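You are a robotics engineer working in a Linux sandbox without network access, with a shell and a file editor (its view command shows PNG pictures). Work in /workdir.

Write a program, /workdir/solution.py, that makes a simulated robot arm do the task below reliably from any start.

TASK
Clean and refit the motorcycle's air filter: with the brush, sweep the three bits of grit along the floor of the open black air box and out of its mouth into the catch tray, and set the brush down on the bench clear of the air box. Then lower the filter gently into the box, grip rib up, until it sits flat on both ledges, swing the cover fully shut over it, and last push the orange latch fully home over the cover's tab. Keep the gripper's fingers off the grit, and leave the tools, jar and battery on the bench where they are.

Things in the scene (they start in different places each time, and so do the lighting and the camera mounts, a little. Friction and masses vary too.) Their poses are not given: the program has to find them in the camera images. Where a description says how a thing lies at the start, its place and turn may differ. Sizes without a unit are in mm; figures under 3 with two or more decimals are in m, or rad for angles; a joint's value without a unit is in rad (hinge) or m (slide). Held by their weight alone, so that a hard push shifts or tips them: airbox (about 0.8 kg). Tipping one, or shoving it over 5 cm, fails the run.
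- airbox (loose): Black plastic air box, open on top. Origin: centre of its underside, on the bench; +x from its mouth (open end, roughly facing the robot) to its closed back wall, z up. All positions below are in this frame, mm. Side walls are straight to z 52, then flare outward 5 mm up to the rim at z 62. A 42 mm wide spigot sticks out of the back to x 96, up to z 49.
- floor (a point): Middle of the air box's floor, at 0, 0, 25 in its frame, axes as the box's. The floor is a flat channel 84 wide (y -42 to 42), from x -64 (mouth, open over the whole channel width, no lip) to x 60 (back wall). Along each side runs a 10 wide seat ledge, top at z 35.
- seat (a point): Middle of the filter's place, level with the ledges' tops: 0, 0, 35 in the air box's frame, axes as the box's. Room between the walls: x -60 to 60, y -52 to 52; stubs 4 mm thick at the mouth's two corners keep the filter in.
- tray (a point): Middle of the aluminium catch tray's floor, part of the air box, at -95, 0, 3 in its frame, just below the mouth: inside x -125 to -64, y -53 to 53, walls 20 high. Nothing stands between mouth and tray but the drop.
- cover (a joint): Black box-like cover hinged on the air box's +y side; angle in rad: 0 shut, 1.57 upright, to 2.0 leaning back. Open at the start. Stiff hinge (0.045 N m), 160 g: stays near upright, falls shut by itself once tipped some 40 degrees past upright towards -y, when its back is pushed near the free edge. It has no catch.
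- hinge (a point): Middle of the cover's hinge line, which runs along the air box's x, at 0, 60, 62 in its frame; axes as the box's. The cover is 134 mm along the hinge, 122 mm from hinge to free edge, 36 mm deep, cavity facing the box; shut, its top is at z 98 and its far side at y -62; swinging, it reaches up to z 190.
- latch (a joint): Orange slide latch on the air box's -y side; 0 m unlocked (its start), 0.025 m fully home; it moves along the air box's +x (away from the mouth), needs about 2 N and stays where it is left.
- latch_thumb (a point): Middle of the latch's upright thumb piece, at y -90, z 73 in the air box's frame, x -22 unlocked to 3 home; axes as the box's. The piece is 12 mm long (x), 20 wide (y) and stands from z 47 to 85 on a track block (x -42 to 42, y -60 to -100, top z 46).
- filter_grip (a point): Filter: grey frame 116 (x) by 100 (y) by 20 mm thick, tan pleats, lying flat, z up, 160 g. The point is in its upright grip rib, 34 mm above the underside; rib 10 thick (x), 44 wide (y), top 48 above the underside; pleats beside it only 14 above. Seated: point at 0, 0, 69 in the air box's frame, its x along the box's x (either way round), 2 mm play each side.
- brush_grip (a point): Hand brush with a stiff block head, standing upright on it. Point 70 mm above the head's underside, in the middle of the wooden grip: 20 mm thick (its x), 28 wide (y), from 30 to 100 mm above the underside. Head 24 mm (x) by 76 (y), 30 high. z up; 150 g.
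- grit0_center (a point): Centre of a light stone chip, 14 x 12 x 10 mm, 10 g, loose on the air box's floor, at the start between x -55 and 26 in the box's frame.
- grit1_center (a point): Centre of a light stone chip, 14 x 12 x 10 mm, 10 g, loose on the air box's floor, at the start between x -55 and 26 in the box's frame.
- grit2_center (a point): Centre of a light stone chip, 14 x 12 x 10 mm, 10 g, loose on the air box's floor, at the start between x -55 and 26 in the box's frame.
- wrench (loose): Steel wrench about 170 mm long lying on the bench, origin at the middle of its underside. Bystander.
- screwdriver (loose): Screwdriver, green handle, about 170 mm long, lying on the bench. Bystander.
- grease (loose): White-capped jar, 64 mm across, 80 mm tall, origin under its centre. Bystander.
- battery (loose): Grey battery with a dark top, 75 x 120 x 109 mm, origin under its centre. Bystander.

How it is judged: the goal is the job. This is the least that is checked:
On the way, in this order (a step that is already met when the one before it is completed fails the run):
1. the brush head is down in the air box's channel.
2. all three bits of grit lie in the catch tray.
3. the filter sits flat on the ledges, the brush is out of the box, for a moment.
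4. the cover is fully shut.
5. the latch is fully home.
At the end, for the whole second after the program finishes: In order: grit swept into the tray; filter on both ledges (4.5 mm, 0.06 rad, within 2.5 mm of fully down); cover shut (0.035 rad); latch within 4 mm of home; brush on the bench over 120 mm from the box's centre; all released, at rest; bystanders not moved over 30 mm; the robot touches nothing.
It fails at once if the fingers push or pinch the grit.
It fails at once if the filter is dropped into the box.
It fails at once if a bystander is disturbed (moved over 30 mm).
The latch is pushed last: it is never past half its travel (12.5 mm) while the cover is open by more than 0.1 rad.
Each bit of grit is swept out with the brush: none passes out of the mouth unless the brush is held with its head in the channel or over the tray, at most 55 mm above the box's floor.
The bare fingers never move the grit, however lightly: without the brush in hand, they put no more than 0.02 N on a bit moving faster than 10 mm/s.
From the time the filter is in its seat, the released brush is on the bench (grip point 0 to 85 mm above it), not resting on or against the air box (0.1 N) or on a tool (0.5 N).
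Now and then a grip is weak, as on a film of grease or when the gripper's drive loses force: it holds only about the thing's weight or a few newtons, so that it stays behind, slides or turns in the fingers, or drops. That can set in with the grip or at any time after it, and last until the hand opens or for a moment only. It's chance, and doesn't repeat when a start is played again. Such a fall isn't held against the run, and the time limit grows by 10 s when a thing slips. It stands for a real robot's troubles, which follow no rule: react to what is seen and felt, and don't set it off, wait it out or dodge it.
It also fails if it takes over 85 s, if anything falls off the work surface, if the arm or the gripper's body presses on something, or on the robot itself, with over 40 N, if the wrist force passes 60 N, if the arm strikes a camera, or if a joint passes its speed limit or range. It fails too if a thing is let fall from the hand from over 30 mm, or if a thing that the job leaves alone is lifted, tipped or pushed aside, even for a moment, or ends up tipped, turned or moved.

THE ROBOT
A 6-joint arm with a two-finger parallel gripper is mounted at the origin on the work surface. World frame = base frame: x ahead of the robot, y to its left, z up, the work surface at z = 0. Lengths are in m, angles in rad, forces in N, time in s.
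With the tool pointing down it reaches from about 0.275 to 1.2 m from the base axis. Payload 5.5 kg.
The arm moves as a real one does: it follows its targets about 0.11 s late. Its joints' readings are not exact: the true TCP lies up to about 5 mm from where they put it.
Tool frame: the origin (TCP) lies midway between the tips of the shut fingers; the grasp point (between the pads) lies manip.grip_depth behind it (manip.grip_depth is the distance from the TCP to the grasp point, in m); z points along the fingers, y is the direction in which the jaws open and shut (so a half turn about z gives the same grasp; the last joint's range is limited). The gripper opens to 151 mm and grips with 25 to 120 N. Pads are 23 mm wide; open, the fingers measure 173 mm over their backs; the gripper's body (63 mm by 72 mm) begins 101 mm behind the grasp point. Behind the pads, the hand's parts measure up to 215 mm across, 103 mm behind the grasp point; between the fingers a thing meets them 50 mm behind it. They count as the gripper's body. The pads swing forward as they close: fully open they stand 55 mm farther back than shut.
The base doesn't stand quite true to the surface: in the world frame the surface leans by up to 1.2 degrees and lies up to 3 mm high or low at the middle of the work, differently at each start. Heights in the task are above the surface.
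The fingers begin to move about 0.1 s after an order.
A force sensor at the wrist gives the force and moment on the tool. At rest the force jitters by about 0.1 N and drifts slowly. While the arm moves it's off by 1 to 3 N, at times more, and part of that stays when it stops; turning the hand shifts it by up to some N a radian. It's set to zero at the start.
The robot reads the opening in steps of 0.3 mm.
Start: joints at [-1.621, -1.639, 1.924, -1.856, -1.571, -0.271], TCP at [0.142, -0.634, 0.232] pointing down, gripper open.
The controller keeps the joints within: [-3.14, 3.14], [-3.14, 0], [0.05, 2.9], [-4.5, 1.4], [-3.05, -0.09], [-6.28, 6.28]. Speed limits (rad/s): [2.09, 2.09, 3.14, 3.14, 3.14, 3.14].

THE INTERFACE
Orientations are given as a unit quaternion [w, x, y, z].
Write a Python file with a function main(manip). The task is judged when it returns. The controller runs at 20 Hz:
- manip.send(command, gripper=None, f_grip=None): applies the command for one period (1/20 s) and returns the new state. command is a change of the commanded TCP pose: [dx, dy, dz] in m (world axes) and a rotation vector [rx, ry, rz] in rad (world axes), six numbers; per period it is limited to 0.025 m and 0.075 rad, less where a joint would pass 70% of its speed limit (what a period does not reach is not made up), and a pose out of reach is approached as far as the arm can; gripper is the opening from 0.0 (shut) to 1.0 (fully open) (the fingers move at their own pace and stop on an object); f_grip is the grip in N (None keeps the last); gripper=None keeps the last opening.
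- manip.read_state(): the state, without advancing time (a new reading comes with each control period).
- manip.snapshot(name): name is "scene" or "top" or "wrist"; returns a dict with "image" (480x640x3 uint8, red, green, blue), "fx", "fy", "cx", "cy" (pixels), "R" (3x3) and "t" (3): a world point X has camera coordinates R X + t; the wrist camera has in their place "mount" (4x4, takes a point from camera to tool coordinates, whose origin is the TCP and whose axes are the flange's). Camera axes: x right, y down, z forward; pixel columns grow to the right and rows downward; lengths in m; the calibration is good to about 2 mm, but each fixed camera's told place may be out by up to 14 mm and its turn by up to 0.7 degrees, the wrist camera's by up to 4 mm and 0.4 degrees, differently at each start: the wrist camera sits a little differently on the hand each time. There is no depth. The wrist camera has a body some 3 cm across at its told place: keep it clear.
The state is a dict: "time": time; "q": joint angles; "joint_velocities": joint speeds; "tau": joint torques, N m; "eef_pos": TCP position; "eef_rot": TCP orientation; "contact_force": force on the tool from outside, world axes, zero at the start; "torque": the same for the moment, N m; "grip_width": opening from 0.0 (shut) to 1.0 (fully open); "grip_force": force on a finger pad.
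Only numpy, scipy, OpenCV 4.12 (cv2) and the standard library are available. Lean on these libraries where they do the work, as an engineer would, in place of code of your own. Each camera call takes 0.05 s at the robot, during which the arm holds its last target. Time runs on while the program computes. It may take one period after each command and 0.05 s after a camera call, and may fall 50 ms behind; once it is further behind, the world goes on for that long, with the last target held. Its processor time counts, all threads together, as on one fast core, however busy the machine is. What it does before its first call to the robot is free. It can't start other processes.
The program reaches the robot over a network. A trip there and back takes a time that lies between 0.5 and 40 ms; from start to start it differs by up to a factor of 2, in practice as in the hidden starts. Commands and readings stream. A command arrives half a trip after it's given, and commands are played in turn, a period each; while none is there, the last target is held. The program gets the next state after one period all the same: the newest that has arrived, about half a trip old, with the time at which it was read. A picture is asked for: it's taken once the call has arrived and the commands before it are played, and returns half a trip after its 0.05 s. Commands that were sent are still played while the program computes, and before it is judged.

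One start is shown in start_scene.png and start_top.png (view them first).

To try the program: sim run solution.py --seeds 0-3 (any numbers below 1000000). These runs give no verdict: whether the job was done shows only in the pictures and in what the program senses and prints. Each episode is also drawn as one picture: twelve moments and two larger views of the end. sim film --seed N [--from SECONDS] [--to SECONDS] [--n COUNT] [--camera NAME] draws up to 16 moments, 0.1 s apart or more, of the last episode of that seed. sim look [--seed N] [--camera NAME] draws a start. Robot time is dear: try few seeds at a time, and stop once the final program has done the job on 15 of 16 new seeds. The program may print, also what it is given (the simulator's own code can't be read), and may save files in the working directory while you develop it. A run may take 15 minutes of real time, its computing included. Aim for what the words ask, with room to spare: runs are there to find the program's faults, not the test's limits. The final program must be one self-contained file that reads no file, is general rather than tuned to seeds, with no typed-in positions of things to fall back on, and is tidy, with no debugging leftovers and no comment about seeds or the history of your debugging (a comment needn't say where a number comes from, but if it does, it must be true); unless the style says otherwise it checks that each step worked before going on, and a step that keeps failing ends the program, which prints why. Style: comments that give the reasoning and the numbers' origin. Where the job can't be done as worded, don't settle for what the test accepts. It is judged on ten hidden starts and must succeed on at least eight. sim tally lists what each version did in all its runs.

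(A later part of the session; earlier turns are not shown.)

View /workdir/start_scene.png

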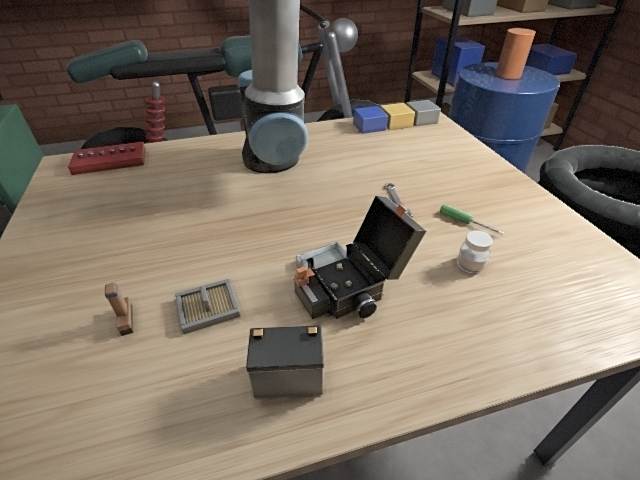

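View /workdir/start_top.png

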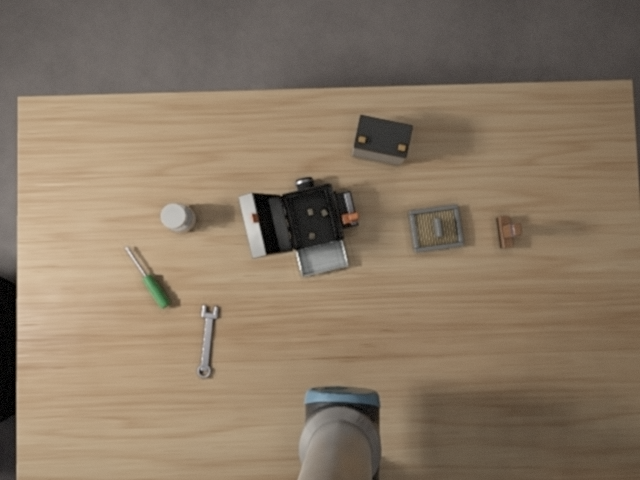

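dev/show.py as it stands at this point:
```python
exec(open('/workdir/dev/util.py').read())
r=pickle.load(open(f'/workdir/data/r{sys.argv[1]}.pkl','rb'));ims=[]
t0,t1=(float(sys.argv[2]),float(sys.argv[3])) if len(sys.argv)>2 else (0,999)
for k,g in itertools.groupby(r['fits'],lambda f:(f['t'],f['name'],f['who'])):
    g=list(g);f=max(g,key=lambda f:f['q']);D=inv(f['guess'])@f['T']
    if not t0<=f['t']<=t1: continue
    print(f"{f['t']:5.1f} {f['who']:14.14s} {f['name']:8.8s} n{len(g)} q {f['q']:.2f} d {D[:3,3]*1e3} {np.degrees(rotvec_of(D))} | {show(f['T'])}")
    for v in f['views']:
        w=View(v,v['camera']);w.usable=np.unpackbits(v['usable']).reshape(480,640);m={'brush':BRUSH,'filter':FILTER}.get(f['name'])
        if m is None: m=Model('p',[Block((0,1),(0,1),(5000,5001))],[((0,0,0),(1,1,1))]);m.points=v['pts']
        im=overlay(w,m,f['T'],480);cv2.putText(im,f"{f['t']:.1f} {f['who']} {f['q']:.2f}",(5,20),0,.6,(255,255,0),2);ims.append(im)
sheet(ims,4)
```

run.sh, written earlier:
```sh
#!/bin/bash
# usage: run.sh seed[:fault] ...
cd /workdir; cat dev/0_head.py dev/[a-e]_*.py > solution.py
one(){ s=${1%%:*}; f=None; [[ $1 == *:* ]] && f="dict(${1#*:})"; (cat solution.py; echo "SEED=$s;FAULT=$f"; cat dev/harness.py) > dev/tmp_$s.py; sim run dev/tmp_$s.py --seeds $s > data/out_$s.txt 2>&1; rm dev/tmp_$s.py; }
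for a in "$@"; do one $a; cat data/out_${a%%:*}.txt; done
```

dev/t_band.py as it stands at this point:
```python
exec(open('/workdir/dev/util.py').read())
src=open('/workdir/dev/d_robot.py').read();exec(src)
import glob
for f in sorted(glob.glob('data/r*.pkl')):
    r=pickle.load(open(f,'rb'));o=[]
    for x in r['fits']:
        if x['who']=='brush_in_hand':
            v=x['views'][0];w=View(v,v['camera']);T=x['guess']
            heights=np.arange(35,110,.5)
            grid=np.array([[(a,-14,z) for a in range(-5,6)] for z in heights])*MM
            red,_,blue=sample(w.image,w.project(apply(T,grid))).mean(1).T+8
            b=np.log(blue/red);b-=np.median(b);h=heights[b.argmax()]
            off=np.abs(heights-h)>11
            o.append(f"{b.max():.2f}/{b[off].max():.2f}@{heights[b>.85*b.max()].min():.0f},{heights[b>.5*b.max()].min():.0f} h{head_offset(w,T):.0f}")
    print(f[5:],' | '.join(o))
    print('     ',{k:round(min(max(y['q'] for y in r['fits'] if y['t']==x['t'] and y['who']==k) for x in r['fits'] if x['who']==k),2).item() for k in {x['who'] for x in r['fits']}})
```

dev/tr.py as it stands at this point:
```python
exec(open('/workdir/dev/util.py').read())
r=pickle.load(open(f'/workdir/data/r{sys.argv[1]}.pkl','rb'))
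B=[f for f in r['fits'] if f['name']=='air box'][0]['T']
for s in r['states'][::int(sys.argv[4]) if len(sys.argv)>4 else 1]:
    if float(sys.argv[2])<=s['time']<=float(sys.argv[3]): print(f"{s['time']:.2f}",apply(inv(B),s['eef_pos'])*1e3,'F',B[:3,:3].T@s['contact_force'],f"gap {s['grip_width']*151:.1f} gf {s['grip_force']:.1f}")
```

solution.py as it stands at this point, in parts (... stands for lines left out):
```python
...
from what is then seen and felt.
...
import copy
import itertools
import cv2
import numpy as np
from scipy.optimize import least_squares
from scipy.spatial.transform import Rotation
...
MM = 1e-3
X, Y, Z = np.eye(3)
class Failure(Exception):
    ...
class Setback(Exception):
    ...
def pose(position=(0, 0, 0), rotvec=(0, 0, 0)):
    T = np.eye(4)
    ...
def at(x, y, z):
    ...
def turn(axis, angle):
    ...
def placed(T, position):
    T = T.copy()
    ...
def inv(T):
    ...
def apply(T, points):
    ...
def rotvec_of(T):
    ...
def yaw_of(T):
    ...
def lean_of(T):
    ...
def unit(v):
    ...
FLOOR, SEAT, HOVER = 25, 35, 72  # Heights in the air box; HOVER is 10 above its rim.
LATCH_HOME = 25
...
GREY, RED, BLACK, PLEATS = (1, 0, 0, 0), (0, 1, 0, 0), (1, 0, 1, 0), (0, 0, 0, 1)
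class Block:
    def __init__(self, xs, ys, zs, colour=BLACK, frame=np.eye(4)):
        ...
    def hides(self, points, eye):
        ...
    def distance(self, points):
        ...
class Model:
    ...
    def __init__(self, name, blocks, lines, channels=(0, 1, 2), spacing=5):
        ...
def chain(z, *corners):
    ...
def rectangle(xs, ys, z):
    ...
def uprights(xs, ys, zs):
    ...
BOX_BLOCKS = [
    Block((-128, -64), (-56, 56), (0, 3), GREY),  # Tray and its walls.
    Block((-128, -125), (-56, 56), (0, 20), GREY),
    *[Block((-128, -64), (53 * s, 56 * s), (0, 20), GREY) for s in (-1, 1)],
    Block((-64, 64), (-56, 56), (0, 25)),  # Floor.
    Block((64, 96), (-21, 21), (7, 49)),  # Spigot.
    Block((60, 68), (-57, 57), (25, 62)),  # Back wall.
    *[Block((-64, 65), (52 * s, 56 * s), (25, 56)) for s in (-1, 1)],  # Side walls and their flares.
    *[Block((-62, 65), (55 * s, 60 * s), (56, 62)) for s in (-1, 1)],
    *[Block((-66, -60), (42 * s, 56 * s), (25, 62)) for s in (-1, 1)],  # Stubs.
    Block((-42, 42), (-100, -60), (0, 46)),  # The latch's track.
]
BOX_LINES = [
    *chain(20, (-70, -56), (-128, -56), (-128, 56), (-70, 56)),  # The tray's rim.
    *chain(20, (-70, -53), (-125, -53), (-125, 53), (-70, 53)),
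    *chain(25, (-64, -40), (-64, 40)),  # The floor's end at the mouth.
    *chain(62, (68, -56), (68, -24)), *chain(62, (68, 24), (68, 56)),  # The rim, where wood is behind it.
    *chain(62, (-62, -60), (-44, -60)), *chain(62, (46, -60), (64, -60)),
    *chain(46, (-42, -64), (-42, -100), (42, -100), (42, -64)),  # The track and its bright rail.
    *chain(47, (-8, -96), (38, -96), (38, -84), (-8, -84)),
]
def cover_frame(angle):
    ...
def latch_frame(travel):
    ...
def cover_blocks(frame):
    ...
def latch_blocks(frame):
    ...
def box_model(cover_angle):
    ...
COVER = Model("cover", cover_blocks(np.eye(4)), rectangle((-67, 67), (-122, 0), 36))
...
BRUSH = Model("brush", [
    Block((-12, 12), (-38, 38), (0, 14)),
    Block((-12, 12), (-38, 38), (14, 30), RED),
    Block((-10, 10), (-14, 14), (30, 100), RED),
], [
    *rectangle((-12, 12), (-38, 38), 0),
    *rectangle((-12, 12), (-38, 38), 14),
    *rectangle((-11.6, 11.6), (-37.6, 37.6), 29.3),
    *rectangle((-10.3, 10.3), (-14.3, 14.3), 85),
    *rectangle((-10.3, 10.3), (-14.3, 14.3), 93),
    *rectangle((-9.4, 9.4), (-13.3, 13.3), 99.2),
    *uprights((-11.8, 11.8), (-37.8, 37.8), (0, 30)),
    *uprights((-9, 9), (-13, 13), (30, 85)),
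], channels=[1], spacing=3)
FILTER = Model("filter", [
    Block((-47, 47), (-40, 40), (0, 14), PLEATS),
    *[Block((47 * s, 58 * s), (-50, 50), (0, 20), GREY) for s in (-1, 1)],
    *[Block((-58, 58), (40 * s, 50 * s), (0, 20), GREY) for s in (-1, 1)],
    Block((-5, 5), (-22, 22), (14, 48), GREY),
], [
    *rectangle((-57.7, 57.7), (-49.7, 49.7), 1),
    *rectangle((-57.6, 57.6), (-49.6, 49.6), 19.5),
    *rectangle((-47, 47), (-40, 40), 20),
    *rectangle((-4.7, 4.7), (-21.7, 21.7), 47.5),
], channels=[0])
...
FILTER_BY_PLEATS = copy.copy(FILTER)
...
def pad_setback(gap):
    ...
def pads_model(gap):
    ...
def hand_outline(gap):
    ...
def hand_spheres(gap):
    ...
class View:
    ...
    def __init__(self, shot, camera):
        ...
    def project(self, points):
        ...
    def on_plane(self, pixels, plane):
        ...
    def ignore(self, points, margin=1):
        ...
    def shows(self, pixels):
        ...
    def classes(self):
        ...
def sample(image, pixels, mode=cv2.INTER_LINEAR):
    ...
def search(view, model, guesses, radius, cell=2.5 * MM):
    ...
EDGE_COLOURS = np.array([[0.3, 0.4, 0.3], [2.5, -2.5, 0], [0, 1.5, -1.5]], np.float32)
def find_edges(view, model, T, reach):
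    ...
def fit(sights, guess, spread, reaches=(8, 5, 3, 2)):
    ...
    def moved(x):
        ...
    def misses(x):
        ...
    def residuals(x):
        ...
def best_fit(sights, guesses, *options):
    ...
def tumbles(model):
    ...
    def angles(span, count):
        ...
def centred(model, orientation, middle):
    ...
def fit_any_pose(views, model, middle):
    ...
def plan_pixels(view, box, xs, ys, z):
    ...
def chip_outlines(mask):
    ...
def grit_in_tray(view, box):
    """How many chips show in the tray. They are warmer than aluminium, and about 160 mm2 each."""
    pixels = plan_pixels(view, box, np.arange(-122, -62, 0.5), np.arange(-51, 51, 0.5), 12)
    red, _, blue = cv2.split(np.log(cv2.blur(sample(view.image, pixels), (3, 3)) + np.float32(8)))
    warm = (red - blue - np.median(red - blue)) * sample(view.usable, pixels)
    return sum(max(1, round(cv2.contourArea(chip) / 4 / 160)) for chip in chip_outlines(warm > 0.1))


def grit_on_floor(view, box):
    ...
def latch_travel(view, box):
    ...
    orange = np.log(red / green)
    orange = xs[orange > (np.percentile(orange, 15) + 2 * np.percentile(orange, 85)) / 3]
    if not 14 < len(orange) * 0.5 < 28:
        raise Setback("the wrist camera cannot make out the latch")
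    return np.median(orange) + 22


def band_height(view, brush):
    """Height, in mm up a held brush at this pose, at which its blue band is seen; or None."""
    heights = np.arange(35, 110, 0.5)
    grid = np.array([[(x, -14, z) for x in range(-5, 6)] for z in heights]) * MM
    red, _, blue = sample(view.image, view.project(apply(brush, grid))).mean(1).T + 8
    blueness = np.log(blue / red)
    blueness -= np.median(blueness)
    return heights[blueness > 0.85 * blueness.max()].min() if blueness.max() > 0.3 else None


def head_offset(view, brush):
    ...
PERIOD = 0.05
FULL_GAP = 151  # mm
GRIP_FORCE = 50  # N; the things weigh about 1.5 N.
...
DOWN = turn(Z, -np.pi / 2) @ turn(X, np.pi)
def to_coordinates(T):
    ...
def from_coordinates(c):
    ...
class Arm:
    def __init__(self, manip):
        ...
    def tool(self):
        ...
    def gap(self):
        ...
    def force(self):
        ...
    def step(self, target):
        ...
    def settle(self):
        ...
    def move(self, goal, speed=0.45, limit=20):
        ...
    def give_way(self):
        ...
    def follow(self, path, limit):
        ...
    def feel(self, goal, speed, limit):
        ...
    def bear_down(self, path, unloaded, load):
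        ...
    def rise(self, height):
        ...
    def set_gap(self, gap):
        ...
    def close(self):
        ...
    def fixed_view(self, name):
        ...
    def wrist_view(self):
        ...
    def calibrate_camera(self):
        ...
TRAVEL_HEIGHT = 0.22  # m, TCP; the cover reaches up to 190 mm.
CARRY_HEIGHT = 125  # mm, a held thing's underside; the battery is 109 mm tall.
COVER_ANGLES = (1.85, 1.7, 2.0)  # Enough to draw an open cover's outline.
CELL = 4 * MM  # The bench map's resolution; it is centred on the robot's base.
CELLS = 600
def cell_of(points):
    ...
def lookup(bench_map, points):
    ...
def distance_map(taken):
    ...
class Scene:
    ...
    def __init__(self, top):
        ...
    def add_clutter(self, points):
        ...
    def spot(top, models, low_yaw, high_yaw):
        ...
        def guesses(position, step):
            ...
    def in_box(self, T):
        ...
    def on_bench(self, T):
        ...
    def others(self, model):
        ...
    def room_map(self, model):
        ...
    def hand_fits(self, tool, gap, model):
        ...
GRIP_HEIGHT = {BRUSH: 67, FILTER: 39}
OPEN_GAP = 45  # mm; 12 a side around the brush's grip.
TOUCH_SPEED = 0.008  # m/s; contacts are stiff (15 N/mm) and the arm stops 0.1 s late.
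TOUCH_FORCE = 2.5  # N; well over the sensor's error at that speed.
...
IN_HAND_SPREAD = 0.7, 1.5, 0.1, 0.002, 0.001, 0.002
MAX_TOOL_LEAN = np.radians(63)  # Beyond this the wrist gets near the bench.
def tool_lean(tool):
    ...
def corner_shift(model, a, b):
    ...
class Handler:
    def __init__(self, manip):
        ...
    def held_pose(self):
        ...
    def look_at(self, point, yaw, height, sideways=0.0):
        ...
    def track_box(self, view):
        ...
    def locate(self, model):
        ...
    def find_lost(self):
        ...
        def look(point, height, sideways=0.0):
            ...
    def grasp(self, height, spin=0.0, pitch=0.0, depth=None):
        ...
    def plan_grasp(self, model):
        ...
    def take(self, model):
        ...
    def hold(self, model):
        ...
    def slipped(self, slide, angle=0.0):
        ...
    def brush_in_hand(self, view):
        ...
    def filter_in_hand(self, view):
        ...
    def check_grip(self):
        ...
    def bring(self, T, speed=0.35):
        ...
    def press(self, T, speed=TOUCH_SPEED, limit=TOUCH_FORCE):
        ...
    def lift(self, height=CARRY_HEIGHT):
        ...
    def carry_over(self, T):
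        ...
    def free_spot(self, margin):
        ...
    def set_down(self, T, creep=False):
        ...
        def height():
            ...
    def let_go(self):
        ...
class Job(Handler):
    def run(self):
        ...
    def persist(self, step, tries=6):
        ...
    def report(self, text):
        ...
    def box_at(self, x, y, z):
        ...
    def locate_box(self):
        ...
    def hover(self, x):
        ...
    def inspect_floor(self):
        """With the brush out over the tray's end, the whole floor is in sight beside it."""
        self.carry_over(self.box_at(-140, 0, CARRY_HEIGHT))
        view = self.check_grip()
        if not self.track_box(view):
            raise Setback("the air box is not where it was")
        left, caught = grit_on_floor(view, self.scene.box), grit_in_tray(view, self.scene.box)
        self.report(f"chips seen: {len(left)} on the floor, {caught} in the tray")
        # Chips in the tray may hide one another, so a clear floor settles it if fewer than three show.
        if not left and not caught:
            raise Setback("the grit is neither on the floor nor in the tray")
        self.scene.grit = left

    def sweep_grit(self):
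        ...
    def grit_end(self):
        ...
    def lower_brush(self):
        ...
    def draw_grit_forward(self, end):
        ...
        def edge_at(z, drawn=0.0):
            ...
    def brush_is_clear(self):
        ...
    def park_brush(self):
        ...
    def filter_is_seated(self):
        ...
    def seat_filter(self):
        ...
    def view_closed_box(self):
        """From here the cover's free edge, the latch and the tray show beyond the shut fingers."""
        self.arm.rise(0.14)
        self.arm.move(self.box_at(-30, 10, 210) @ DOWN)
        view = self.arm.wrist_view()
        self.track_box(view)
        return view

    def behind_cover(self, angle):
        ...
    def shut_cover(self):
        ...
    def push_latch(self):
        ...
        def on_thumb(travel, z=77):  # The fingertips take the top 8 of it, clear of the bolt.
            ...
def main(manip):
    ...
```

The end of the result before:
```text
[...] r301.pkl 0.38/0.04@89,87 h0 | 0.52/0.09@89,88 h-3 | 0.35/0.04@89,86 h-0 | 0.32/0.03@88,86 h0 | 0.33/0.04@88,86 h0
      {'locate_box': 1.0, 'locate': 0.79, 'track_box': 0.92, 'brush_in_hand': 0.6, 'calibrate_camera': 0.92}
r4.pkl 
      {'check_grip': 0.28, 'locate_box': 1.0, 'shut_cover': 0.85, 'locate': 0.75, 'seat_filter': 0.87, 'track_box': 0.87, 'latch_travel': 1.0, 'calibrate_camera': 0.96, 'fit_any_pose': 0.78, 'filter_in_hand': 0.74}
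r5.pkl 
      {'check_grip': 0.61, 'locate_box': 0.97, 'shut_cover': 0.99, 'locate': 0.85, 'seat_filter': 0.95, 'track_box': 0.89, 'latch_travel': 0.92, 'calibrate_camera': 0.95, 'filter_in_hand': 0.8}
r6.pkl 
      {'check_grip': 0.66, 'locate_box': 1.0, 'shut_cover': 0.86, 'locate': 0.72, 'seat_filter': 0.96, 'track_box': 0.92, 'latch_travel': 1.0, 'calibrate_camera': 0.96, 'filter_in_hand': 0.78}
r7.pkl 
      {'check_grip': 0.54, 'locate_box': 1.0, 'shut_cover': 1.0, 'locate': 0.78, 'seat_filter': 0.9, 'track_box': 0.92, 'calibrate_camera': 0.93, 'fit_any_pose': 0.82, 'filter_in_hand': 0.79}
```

```bash
cd /workdir && sed -i "s/if x\['who'\]=='brush_in_hand':/if x['who'] in('brush_in_hand','check_grip') and x['name']=='brush':/; /print('     '/d" dev/t_band.py && python3 dev/t_band.py
```

View /workdir/pics/film_32_300.png

```text
r0.pkl 
r1.pkl 0.57/0.12@89,87 h0 | 0.79/0.14@93,91 h-6 | 0.59/0.06@94,91 h-0
r107.pkl 0.67/0.13@84,81 h-1 | 0.93/0.20@84,82 h-3 | 0.69/0.24@84,81 h-2 | 0.68/0.23@84,81 h-1
r130.pkl 0.65/0.32@90,88 h0 | 1.11/0.39@90,88 h-2 | 0.63/0.31@88,86 h-2 | 0.57/0.27@88,86 h0 | 0.66/0.34@88,86 h0
r2.pkl 0.82/0.25@87,85 h-0 | 1.07/0.32@87,86 h-2 | 0.82/0.31@87,85 h-0 | 0.84/0.33@87,85 h0
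r200.pkl 0.63/0.18@86,83 h-0 | 0.87/0.33@86,84 h-2 | 0.74/0.27@86,84 h-0 | 0.73/0.25@86,84 h0
r202.pkl 0.95/0.37@88,86 h-1 | 1.10/0.33@88,86 h-2 | 0.87/0.33@88,86 h-1 | 0.89/0.34@88,86 h-1
r203.pkl 0.68/0.26@88,86 h-1 | 0.84/0.36@88,86 h-2 | 0.54/0.22@88,86 h0 | 0.54/0.21@88,86 h0
r3.pkl 0.76/0.23@88,86 h1 | 0.99/0.30@88,86 h-1 | 0.70/0.22@88,86 h2 | 0.76/0.25@88,86 h1
r301.pkl 0.38/0.04@89,87 h0 | 0.52/0.09@89,88 h-3 | 0.35/0.04@89,86 h-0 | 0.32/0.03@88,86 h0 | 0.33/0.04@88,86 h0
r4.pkl 0.58/0.19@89,86 h-0 | 0.05/0.03@60,56 h22 | 0.05/0.02@58,52 h22 | 0.59/0.21@90,88 h-1 | 0.90/0.27@90,88 h-2 | 0.53/0.15@90,88 h1 | 0.56/0.18@90,88 h0
r5.pkl 0.82/0.25@87,84 h-0 | 1.02/0.23@87,85 h-2 | 0.72/0.20@87,84 h0 | 0.70/0.18@87,84 h0
r6.pkl 0.93/0.41@88,86 h0 | 0.87/0.27@88,86 h-1 | 0.93/0.39@90,88 h-2 | 1.05/0.40@90,88 h-2 | 0.94/0.43@90,87 h-0 | 0.95/0.41@86,84 h-0 | 1.07/0.38@86,84 h-2 | 0.89/0.38@86,84 h0 | 0.90/0.39@86,84 h0
r7.pkl 0.73/0.24@86,84 h0 | 0.95/0.48@86,84 h-2 | 0.69/0.49@86,84 h0 | 0.71/0.44@86,83 h-1
```

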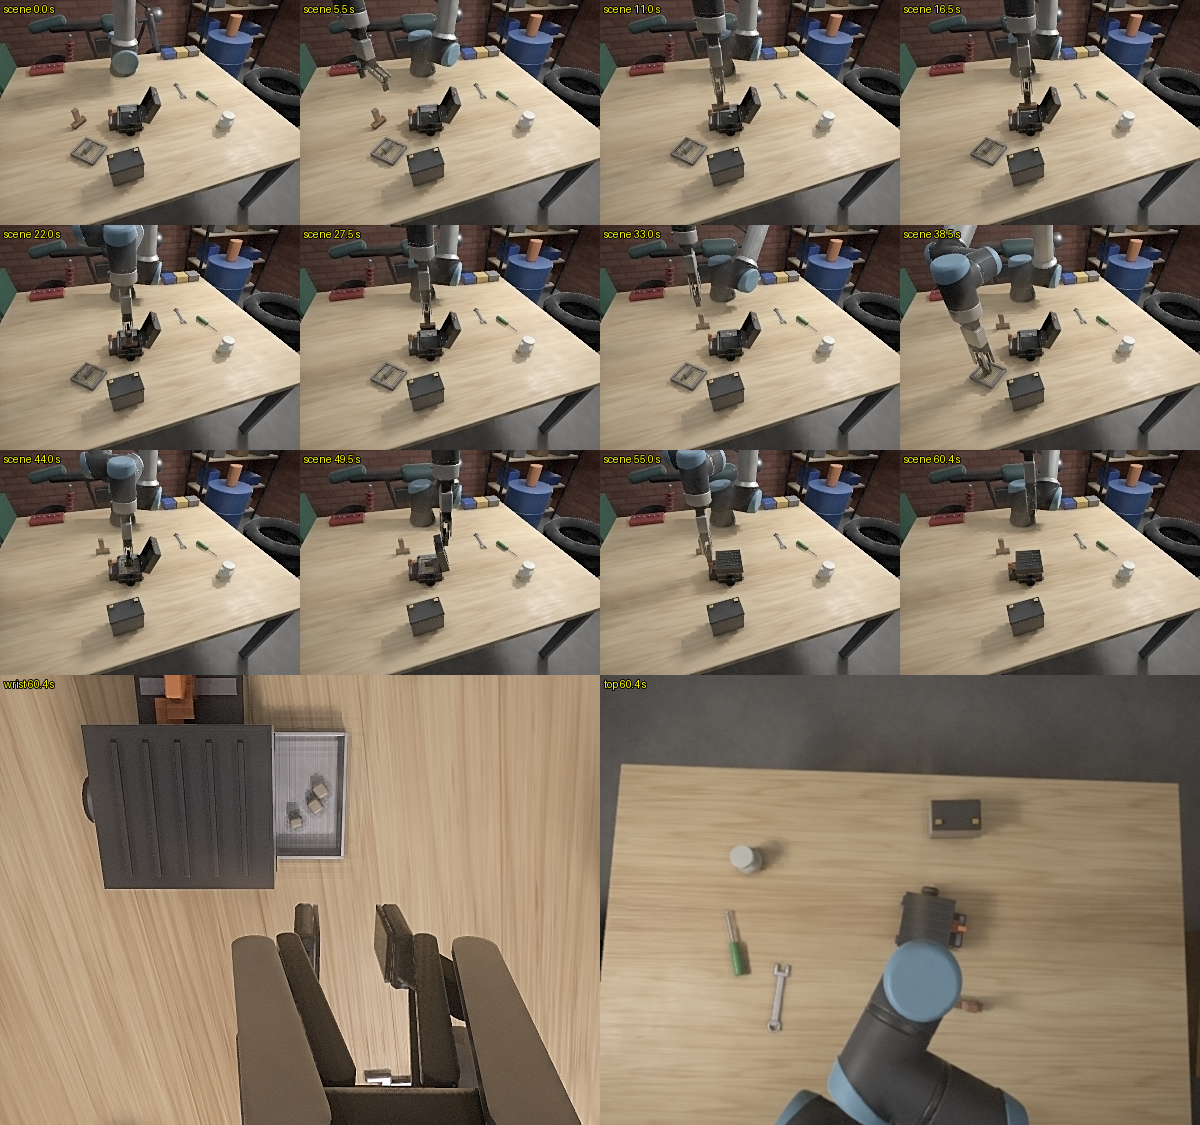

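```bash
cd /workdir && python3 - <<'E'
exec(open('dev/ed.py').read())
import glob
f=[p for p in glob.glob('dev/[a-e]_*.py') if 'def band_height' in open(p).read()][0]
rep(f,"""    return heights[blueness > 0.85 * blueness.max()].min() if blueness.max() > 0.3 else None""",
"""    # The band stands out by 0.3 in haze and up to 1.1 in clear light; bare wood varies by 0.05.
    return heights[blueness > 0.85 * blueness.max()].min() if blueness.max() > 0.12 else None""")
rep(J,"""        view = self.check_grip()
        if not self.track_box(view):
            raise Setback("the air box is not where it was")
        left,""","""        view = self.arm.wrist_view()
        if not self.track_box(view):
            raise Setback("the air box is not where it was")
        left,""")
E
dev/run.sh 301; python3 dev/show.py 301 20 99
```

View /workdir/m.png

```text
seed 301: ran (54.66 s, 0.82 s of it while the program computed)
  peaks (forces smoothed over 0.04 s; joint_speed as a share of its limit): {'wrist_N': 13.79, 'joint_speed': 0.43}
  printed:
      4.2 s  locate box: done
     24.1 s  chips seen: 0 on the floor, 2 in the tray
     24.1 s  sweep grit: done
     29.0 s  park brush: done
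     40.5 s  seat filter: done
     46.6 s  shut cover: done
     52.8 s  push latch: done
    peaks [(20.0, 11), (32.9, 10), (38.4, 10), (48.8, 14)]
    box moved [ 0.08 -0.    0.07] -0.1
    end 53.3417
seed 301 drawn, picture: /workdir/pics/film_34_301.png
1 run
 24.1 track_box      air box  n1 q 0.99 d [-1.69 -1.06 -0.01] [ 0.01  0.01 -0.01] | [567.25 -97.07  -0.23] yaw 14.33 tilt [ 0.38 -0.11]
 24.9 brush_in_hand  brush    n1 q 0.71 d [-0.42  0.63  0.01] [-0.1   0.01  0.02] | [ 375.61 -145.05  125.9 ] yaw 14.37 tilt [ 0.36 -0.06]
 29.0 locate         brush    n1 q 0.72 d [0.43 0.65 0.99] [-0.04  0.21 -0.16] | [ 375.42 -145.87    1.94] yaw 14.18 tilt [ 0.58 -0.03]
 30.4 locate         filter   n1 q 0.74 d [ 0.39 -1.36 -1.87] [-0.1   0.09 -0.24] | [ 638.42 -293.77   -3.  ] yaw 33.97 tilt [0.4  0.02]
 34.3 filter_in_hand filter   n4 q 0.84 d [-0.27  0.39  0.02] [ 0.1   0.   -0.03] | [ 639.68 -295.11  124.09] yaw 33.94 tilt [ 0.46 -0.06]
 35.9 filter_in_hand filter   n4 q 0.84 d [-0.13  0.52  0.  ] [ 0.08 -0.    0.  ] | [567.55 -96.93  71.56] yaw 14.36 tilt [ 0.4  -0.11]
 35.9 track_box      air box  n1 q 0.93 d [ 1.21  0.73 -0.13] [ 0.01 -0.    0.03] | [568.24 -96.06  -0.36] yaw 14.36 tilt [ 0.38 -0.12]
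 40.5 track_box      air box  n1 q 0.98 d [-0.16 -0.22 -0.03] [ 0.   -0.   -0.09] | [568.14 -96.31  -0.39] yaw 14.27 tilt [ 0.38 -0.12]
 40.5 seat_filter    filter   n1 q 0.84 d [-0.3  -0.19  0.53] [-1.06  1.66 -0.03] | [568.14 -96.64  35.14] yaw 14.23 tilt [1.72 1.31]
 46.6 track_box      air box  n1 q 0.99 d [0.09 0.13 0.04] [0.   0.   0.04] | [568.2  -96.16  -0.35] yaw 14.30 tilt [ 0.38 -0.12]
 46.6 shut_cover     cover    n1 q 0.86 d [ 0.37  0.03 -0.04] [0.61 0.01 0.01] | [554.14 -38.03  61.83] yaw 14.31 tilt [ 0.54 -0.71]
 46.9 track_box      air box  n1 q 0.98 d [-0.01 -0.02  0.04] [ 0.    0.   -0.01] | [568.2  -96.18  -0.31] yaw 14.29 tilt [ 0.39 -0.12]
 52.8 track_box      air box  n1 q 0.92 d [-0.07 -0.17  0.04] [ 0.    0.   -0.13] | [568.18 -96.37  -0.28] yaw 14.16 tilt [ 0.39 -0.12]
```

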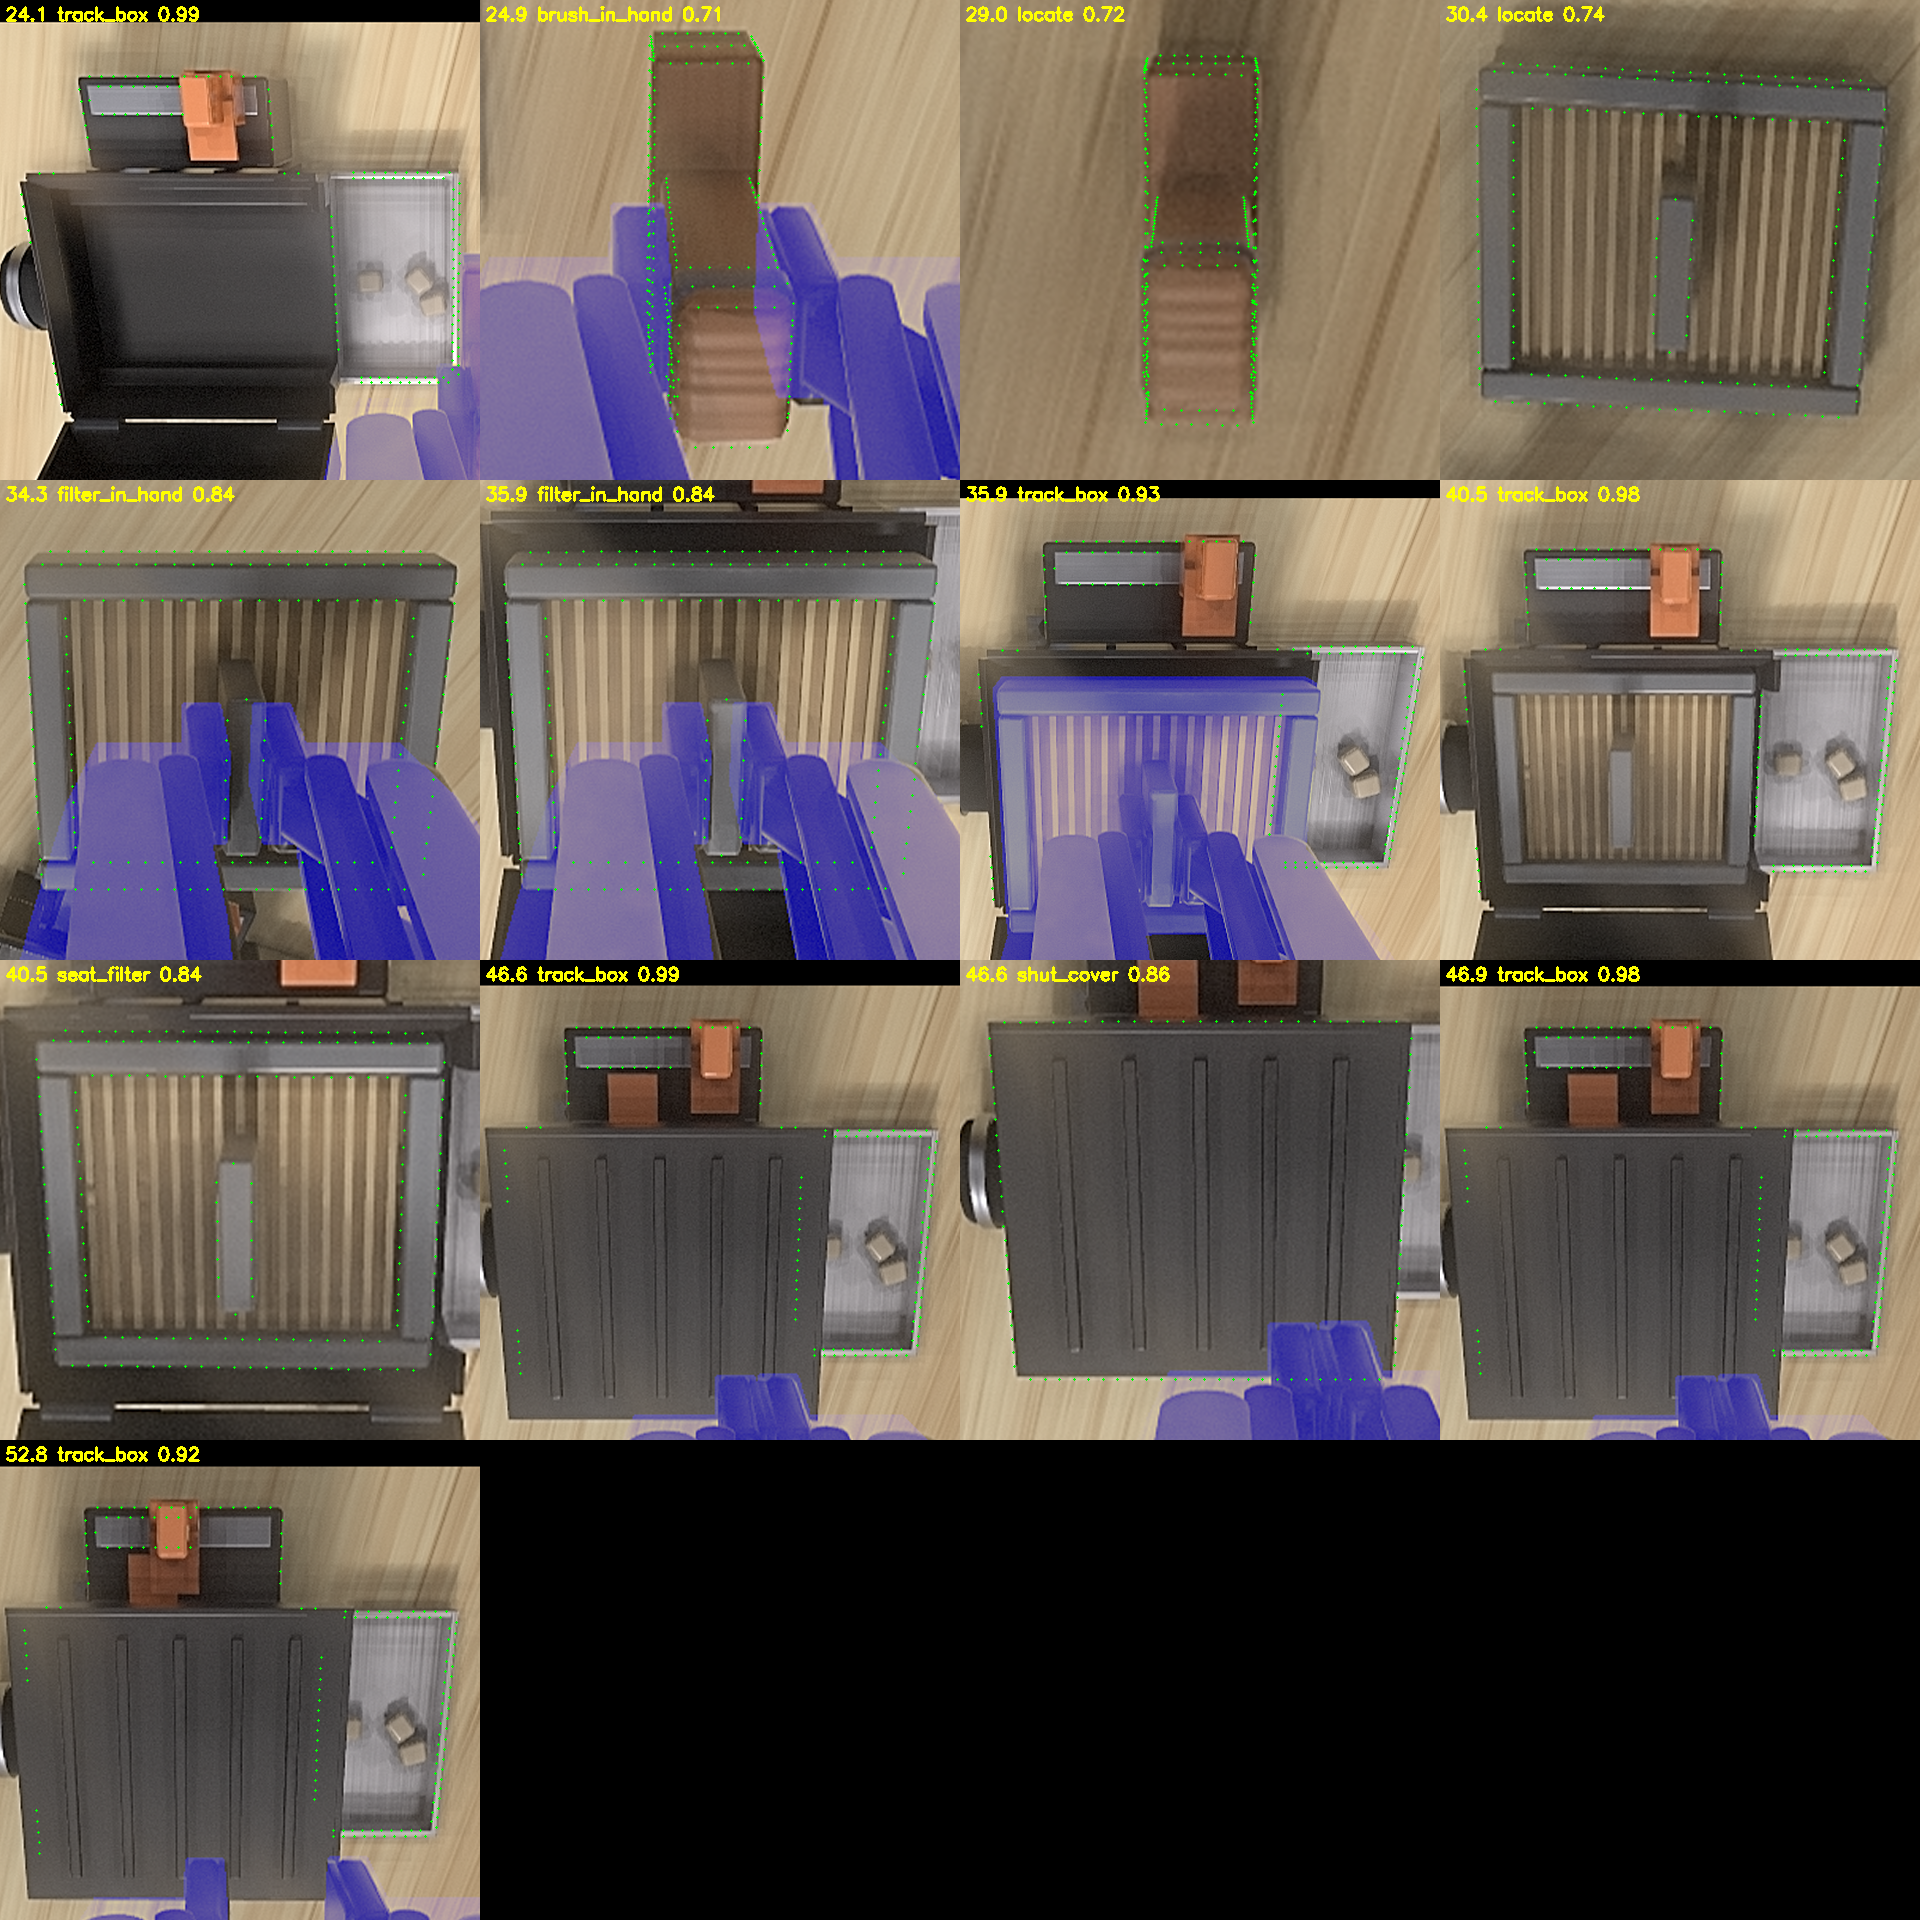

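```bash
cd /workdir && cat > dev/t_tray.py <<'E'
exec(open('/workdir/dev/util.py').read())
exec(open('/workdir/dev/d_robot.py').read())
import glob
ims=[]
for f in sorted(glob.glob('data/r*.pkl')):
    r=pickle.load(open(f,'rb'))
    for x in r['fits']:
        if x['who']=='track_box':
            v=x['views'][0];w=View(v,v['camera']);w.usable=np.unpackbits(v['usable']).reshape(480,640);B=x['T']
            s=min(r['states'],key=lambda s:abs(s['time']-x['t']));p=apply(inv(B),s['eef_pos'])*1e3
            if abs(p[0]+140)>8 or s['grip_force']<10: continue
            px=plan_pixels(w,B,np.arange(-122,-62,.5),np.arange(-51,51,.5),12)
            red,_,blue=cv2.split(np.log(cv2.blur(sample(w.image,px),(3,3))+np.float32(8)))
            warm=(red-blue-np.median(red-blue))*sample(w.usable,px)
            print(f[5:],round(x['t'],1),np.percentile(warm,[80,97]),[(t,[round(cv2.contourArea(c)/4) for c in chip_outlines(warm>t)]) for t in (.06,.075,.1,.13)])
            ims+= [sample(w.image,px),np.repeat(np.clip(warm*900+40,0,255).astype(np.uint8)[...,None],3,2)]
sheet(ims,10)
E
python3 dev/t_tray.py
```

```text
Traceback (most recent call last):
  File "/workdir/dev/t_tray.py", line 9, in <module>
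    v=x['views'][0];w=View(v,v['camera']);w.usable=np.unpackbits(v['usable']).reshape(480,640);B=x['T']
                                                   ~~~~~~~~~~~~~~~~~~~~~~~~~~~~~~~~~~^^^^^^^^^
ValueError: cannot reshape array of size 2457600 into shape (480,640)
```

```bash
cd /workdir && sed -i "s/w.usable=np.unpackbits(v\['usable'\]).reshape(480,640)/w.usable=v['usable'] if v['usable'].ndim==2 else np.unpackbits(v['usable']).reshape(480,640)/" dev/t_tray.py && python3 dev/t_tray.py
```

```text
r1.pkl 20.9 [0.02 0.17] [(0.06, [167, 200, 154]), (0.075, [148, 188, 137]), (0.1, [127, 161, 119]), (0.13, [93, 124, 78])]
r107.pkl 23.5 [0.   0.18] [(0.06, [168, 188, 212]), (0.075, [158, 172, 200]), (0.1, [133, 151, 167]), (0.13, [110, 119, 117])]
r130.pkl 28.4 [0.   0.19] [(0.06, [128, 155, 174]), (0.075, [116, 142, 164]), (0.1, [101, 124, 148]), (0.13, [81, 101, 124])]
r2.pkl 24.6 [0.   0.21] [(0.06, [634]), (0.075, [603]), (0.1, [547]), (0.13, [157, 154, 133])]
r200.pkl 24.5 [0.01 0.2 ] [(0.06, [189, 182, 198]), (0.075, [175, 169, 185]), (0.1, [156, 153, 165]), (0.13, [136, 133, 131])]
r202.pkl 23.8 [0.   0.18] [(0.06, [183, 172, 177]), (0.075, [160, 157, 160]), (0.1, [132, 135, 139]), (0.13, [110, 113, 110])]
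r203.pkl 24.2 [0.01 0.17] [(0.06, [184, 130, 152]), (0.075, [169, 116, 136]), (0.1, [141, 94, 115]), (0.13, [115, 71, 91])]
r3.pkl 19.8 [0.   0.18] [(0.06, [343, 131]), (0.075, [316, 117]), (0.1, [276, 98]), (0.13, [228, 78])]
r301.pkl 24.1 [0.02 0.11] [(0.06, [118, 348]), (0.075, [92, 304]), (0.1, [112, 77]), (0.13, [])]
r4.pkl 51.0 [0.01 0.16] [(0.06, [148, 154, 145]), (0.075, [132, 132, 133]), (0.1, [112, 116, 109]), (0.13, [85, 90, 83])]
r5.pkl 19.9 [0.01 0.22] [(0.06, [192, 192, 194]), (0.075, [179, 179, 180]), (0.1, [160, 161, 160]), (0.13, [134, 142, 140])]
r6.pkl 47.1 [0.01 0.18] [(0.06, [335, 155]), (0.075, [312, 142]), (0.1, [267, 120]), (0.13, [111, 96, 96])]
r7.pkl 20.1 [0.   0.19] [(0.06, [186, 151, 125]), (0.075, [174, 140, 114]), (0.1, [153, 115, 94]), (0.13, [130, 98, 76])]
```

```bash
cd /workdir && python3 - <<'E'
exec(open('dev/ed.py').read())
rep(R,'They are warmer than aluminium, and about 160 mm2 each."""','They are warmer than aluminium, and cover about 185 mm2 each."""')
rep(R,"""    return sum(max(1, round(cv2.contourArea(chip) / 4 / 160)) for chip in chip_outlines(warm > 0.1))""",
"""    # They stand out by 0.2 in clear light and half that in haze; the bare tray varies by 0.02.
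    return sum(max(1, round(cv2.contourArea(chip) / 4 / 185)) for chip in chip_outlines(warm > 0.06))""")
E
cat dev/0_head.py dev/[a-e]_*.py > solution.py; md5sum solution.py
cat > dev/ends.py <<'E'
import cv2,glob,sys,numpy as np,os
ims=[]
for s in sys.argv[1:]:
    im=cv2.imread(max(glob.glob(f'/workdir/pics/film_*_{s}.png'),key=os.path.getmtime))[675:].copy();cv2.putText(im,s,(500,40),0,1.2,(0,0,255),3);ims.append(im)
cv2.imwrite('/workdir/m.png',np.vstack(ims))
E
sim run solution.py --seeds 400-403 2>&1 | tee data/final_400.txt; python3 dev/ends.py 400 401 402 403
```

View /workdir/m.png

```text
f8620bfc8f36313f868b42a306ef791b  solution.py
seed 400: ran (53.79 s, 0.47 s of it while the program computed)
  peaks (forces smoothed over 0.04 s; joint_speed as a share of its limit): {'wrist_N': 14.4, 'joint_speed': 0.6}
  printed:
      5.0 s  locate box: done
     21.3 s  chips seen: 0 on the floor, 3 in the tray
     21.3 s  sweep grit: done
     26.3 s  park brush: done
     39.7 s  seat filter: done
     45.8 s  shut cover: done
     52.0 s  push latch: done
seed 401: ran (54.63 s, 0.49 s of it while the program computed)
  peaks (forces smoothed over 0.04 s; joint_speed as a share of its limit): {'wrist_N': 12.54, 'joint_speed': 0.41}
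  printed:
      4.4 s  locate box: done
     22.9 s  chips seen: 0 on the floor, 3 in the tray
     22.9 s  sweep grit: done
     27.5 s  park brush: done
     40.4 s  seat filter: done
     46.5 s  shut cover: done
     52.8 s  push latch: done
seed 402: ran (52.18 s, 0.46 s of it while the program computed)
  peaks (forces smoothed over 0.04 s; joint_speed as a share of its limit): {'wrist_N': 13.88, 'joint_speed': 0.49}
  printed:
      4.8 s  locate box: done
     19.2 s  chips seen: 0 on the floor, 3 in the tray
     19.2 s  sweep grit: done
     24.6 s  park brush: done
     37.7 s  seat filter: done
     43.9 s  shut cover: done
     50.3 s  push latch: done
seed 403: ran (56.95 s, 0.42 s of it while the program computed)
  peaks (forces smoothed over 0.04 s; joint_speed as a share of its limit): {'wrist_N': 15.56, 'joint_speed': 0.49}
  printed:
      4.7 s  locate box: done
     25.4 s  chips seen: 0 on the floor, 3 in the tray
     25.4 s  sweep grit: done
     30.7 s  park brush: done
     42.7 s  seat filter: done
     48.8 s  shut cover: done
     55.1 s  push latch: done
seed 400 drawn, picture: /workdir/pics/film_38_400.png
seed 401 drawn, picture: /workdir/pics/film_38_401.png
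seed 402 drawn, picture: /workdir/pics/film_38_402.png
seed 403 drawn, picture: /workdir/pics/film_38_403.png
4 run
```

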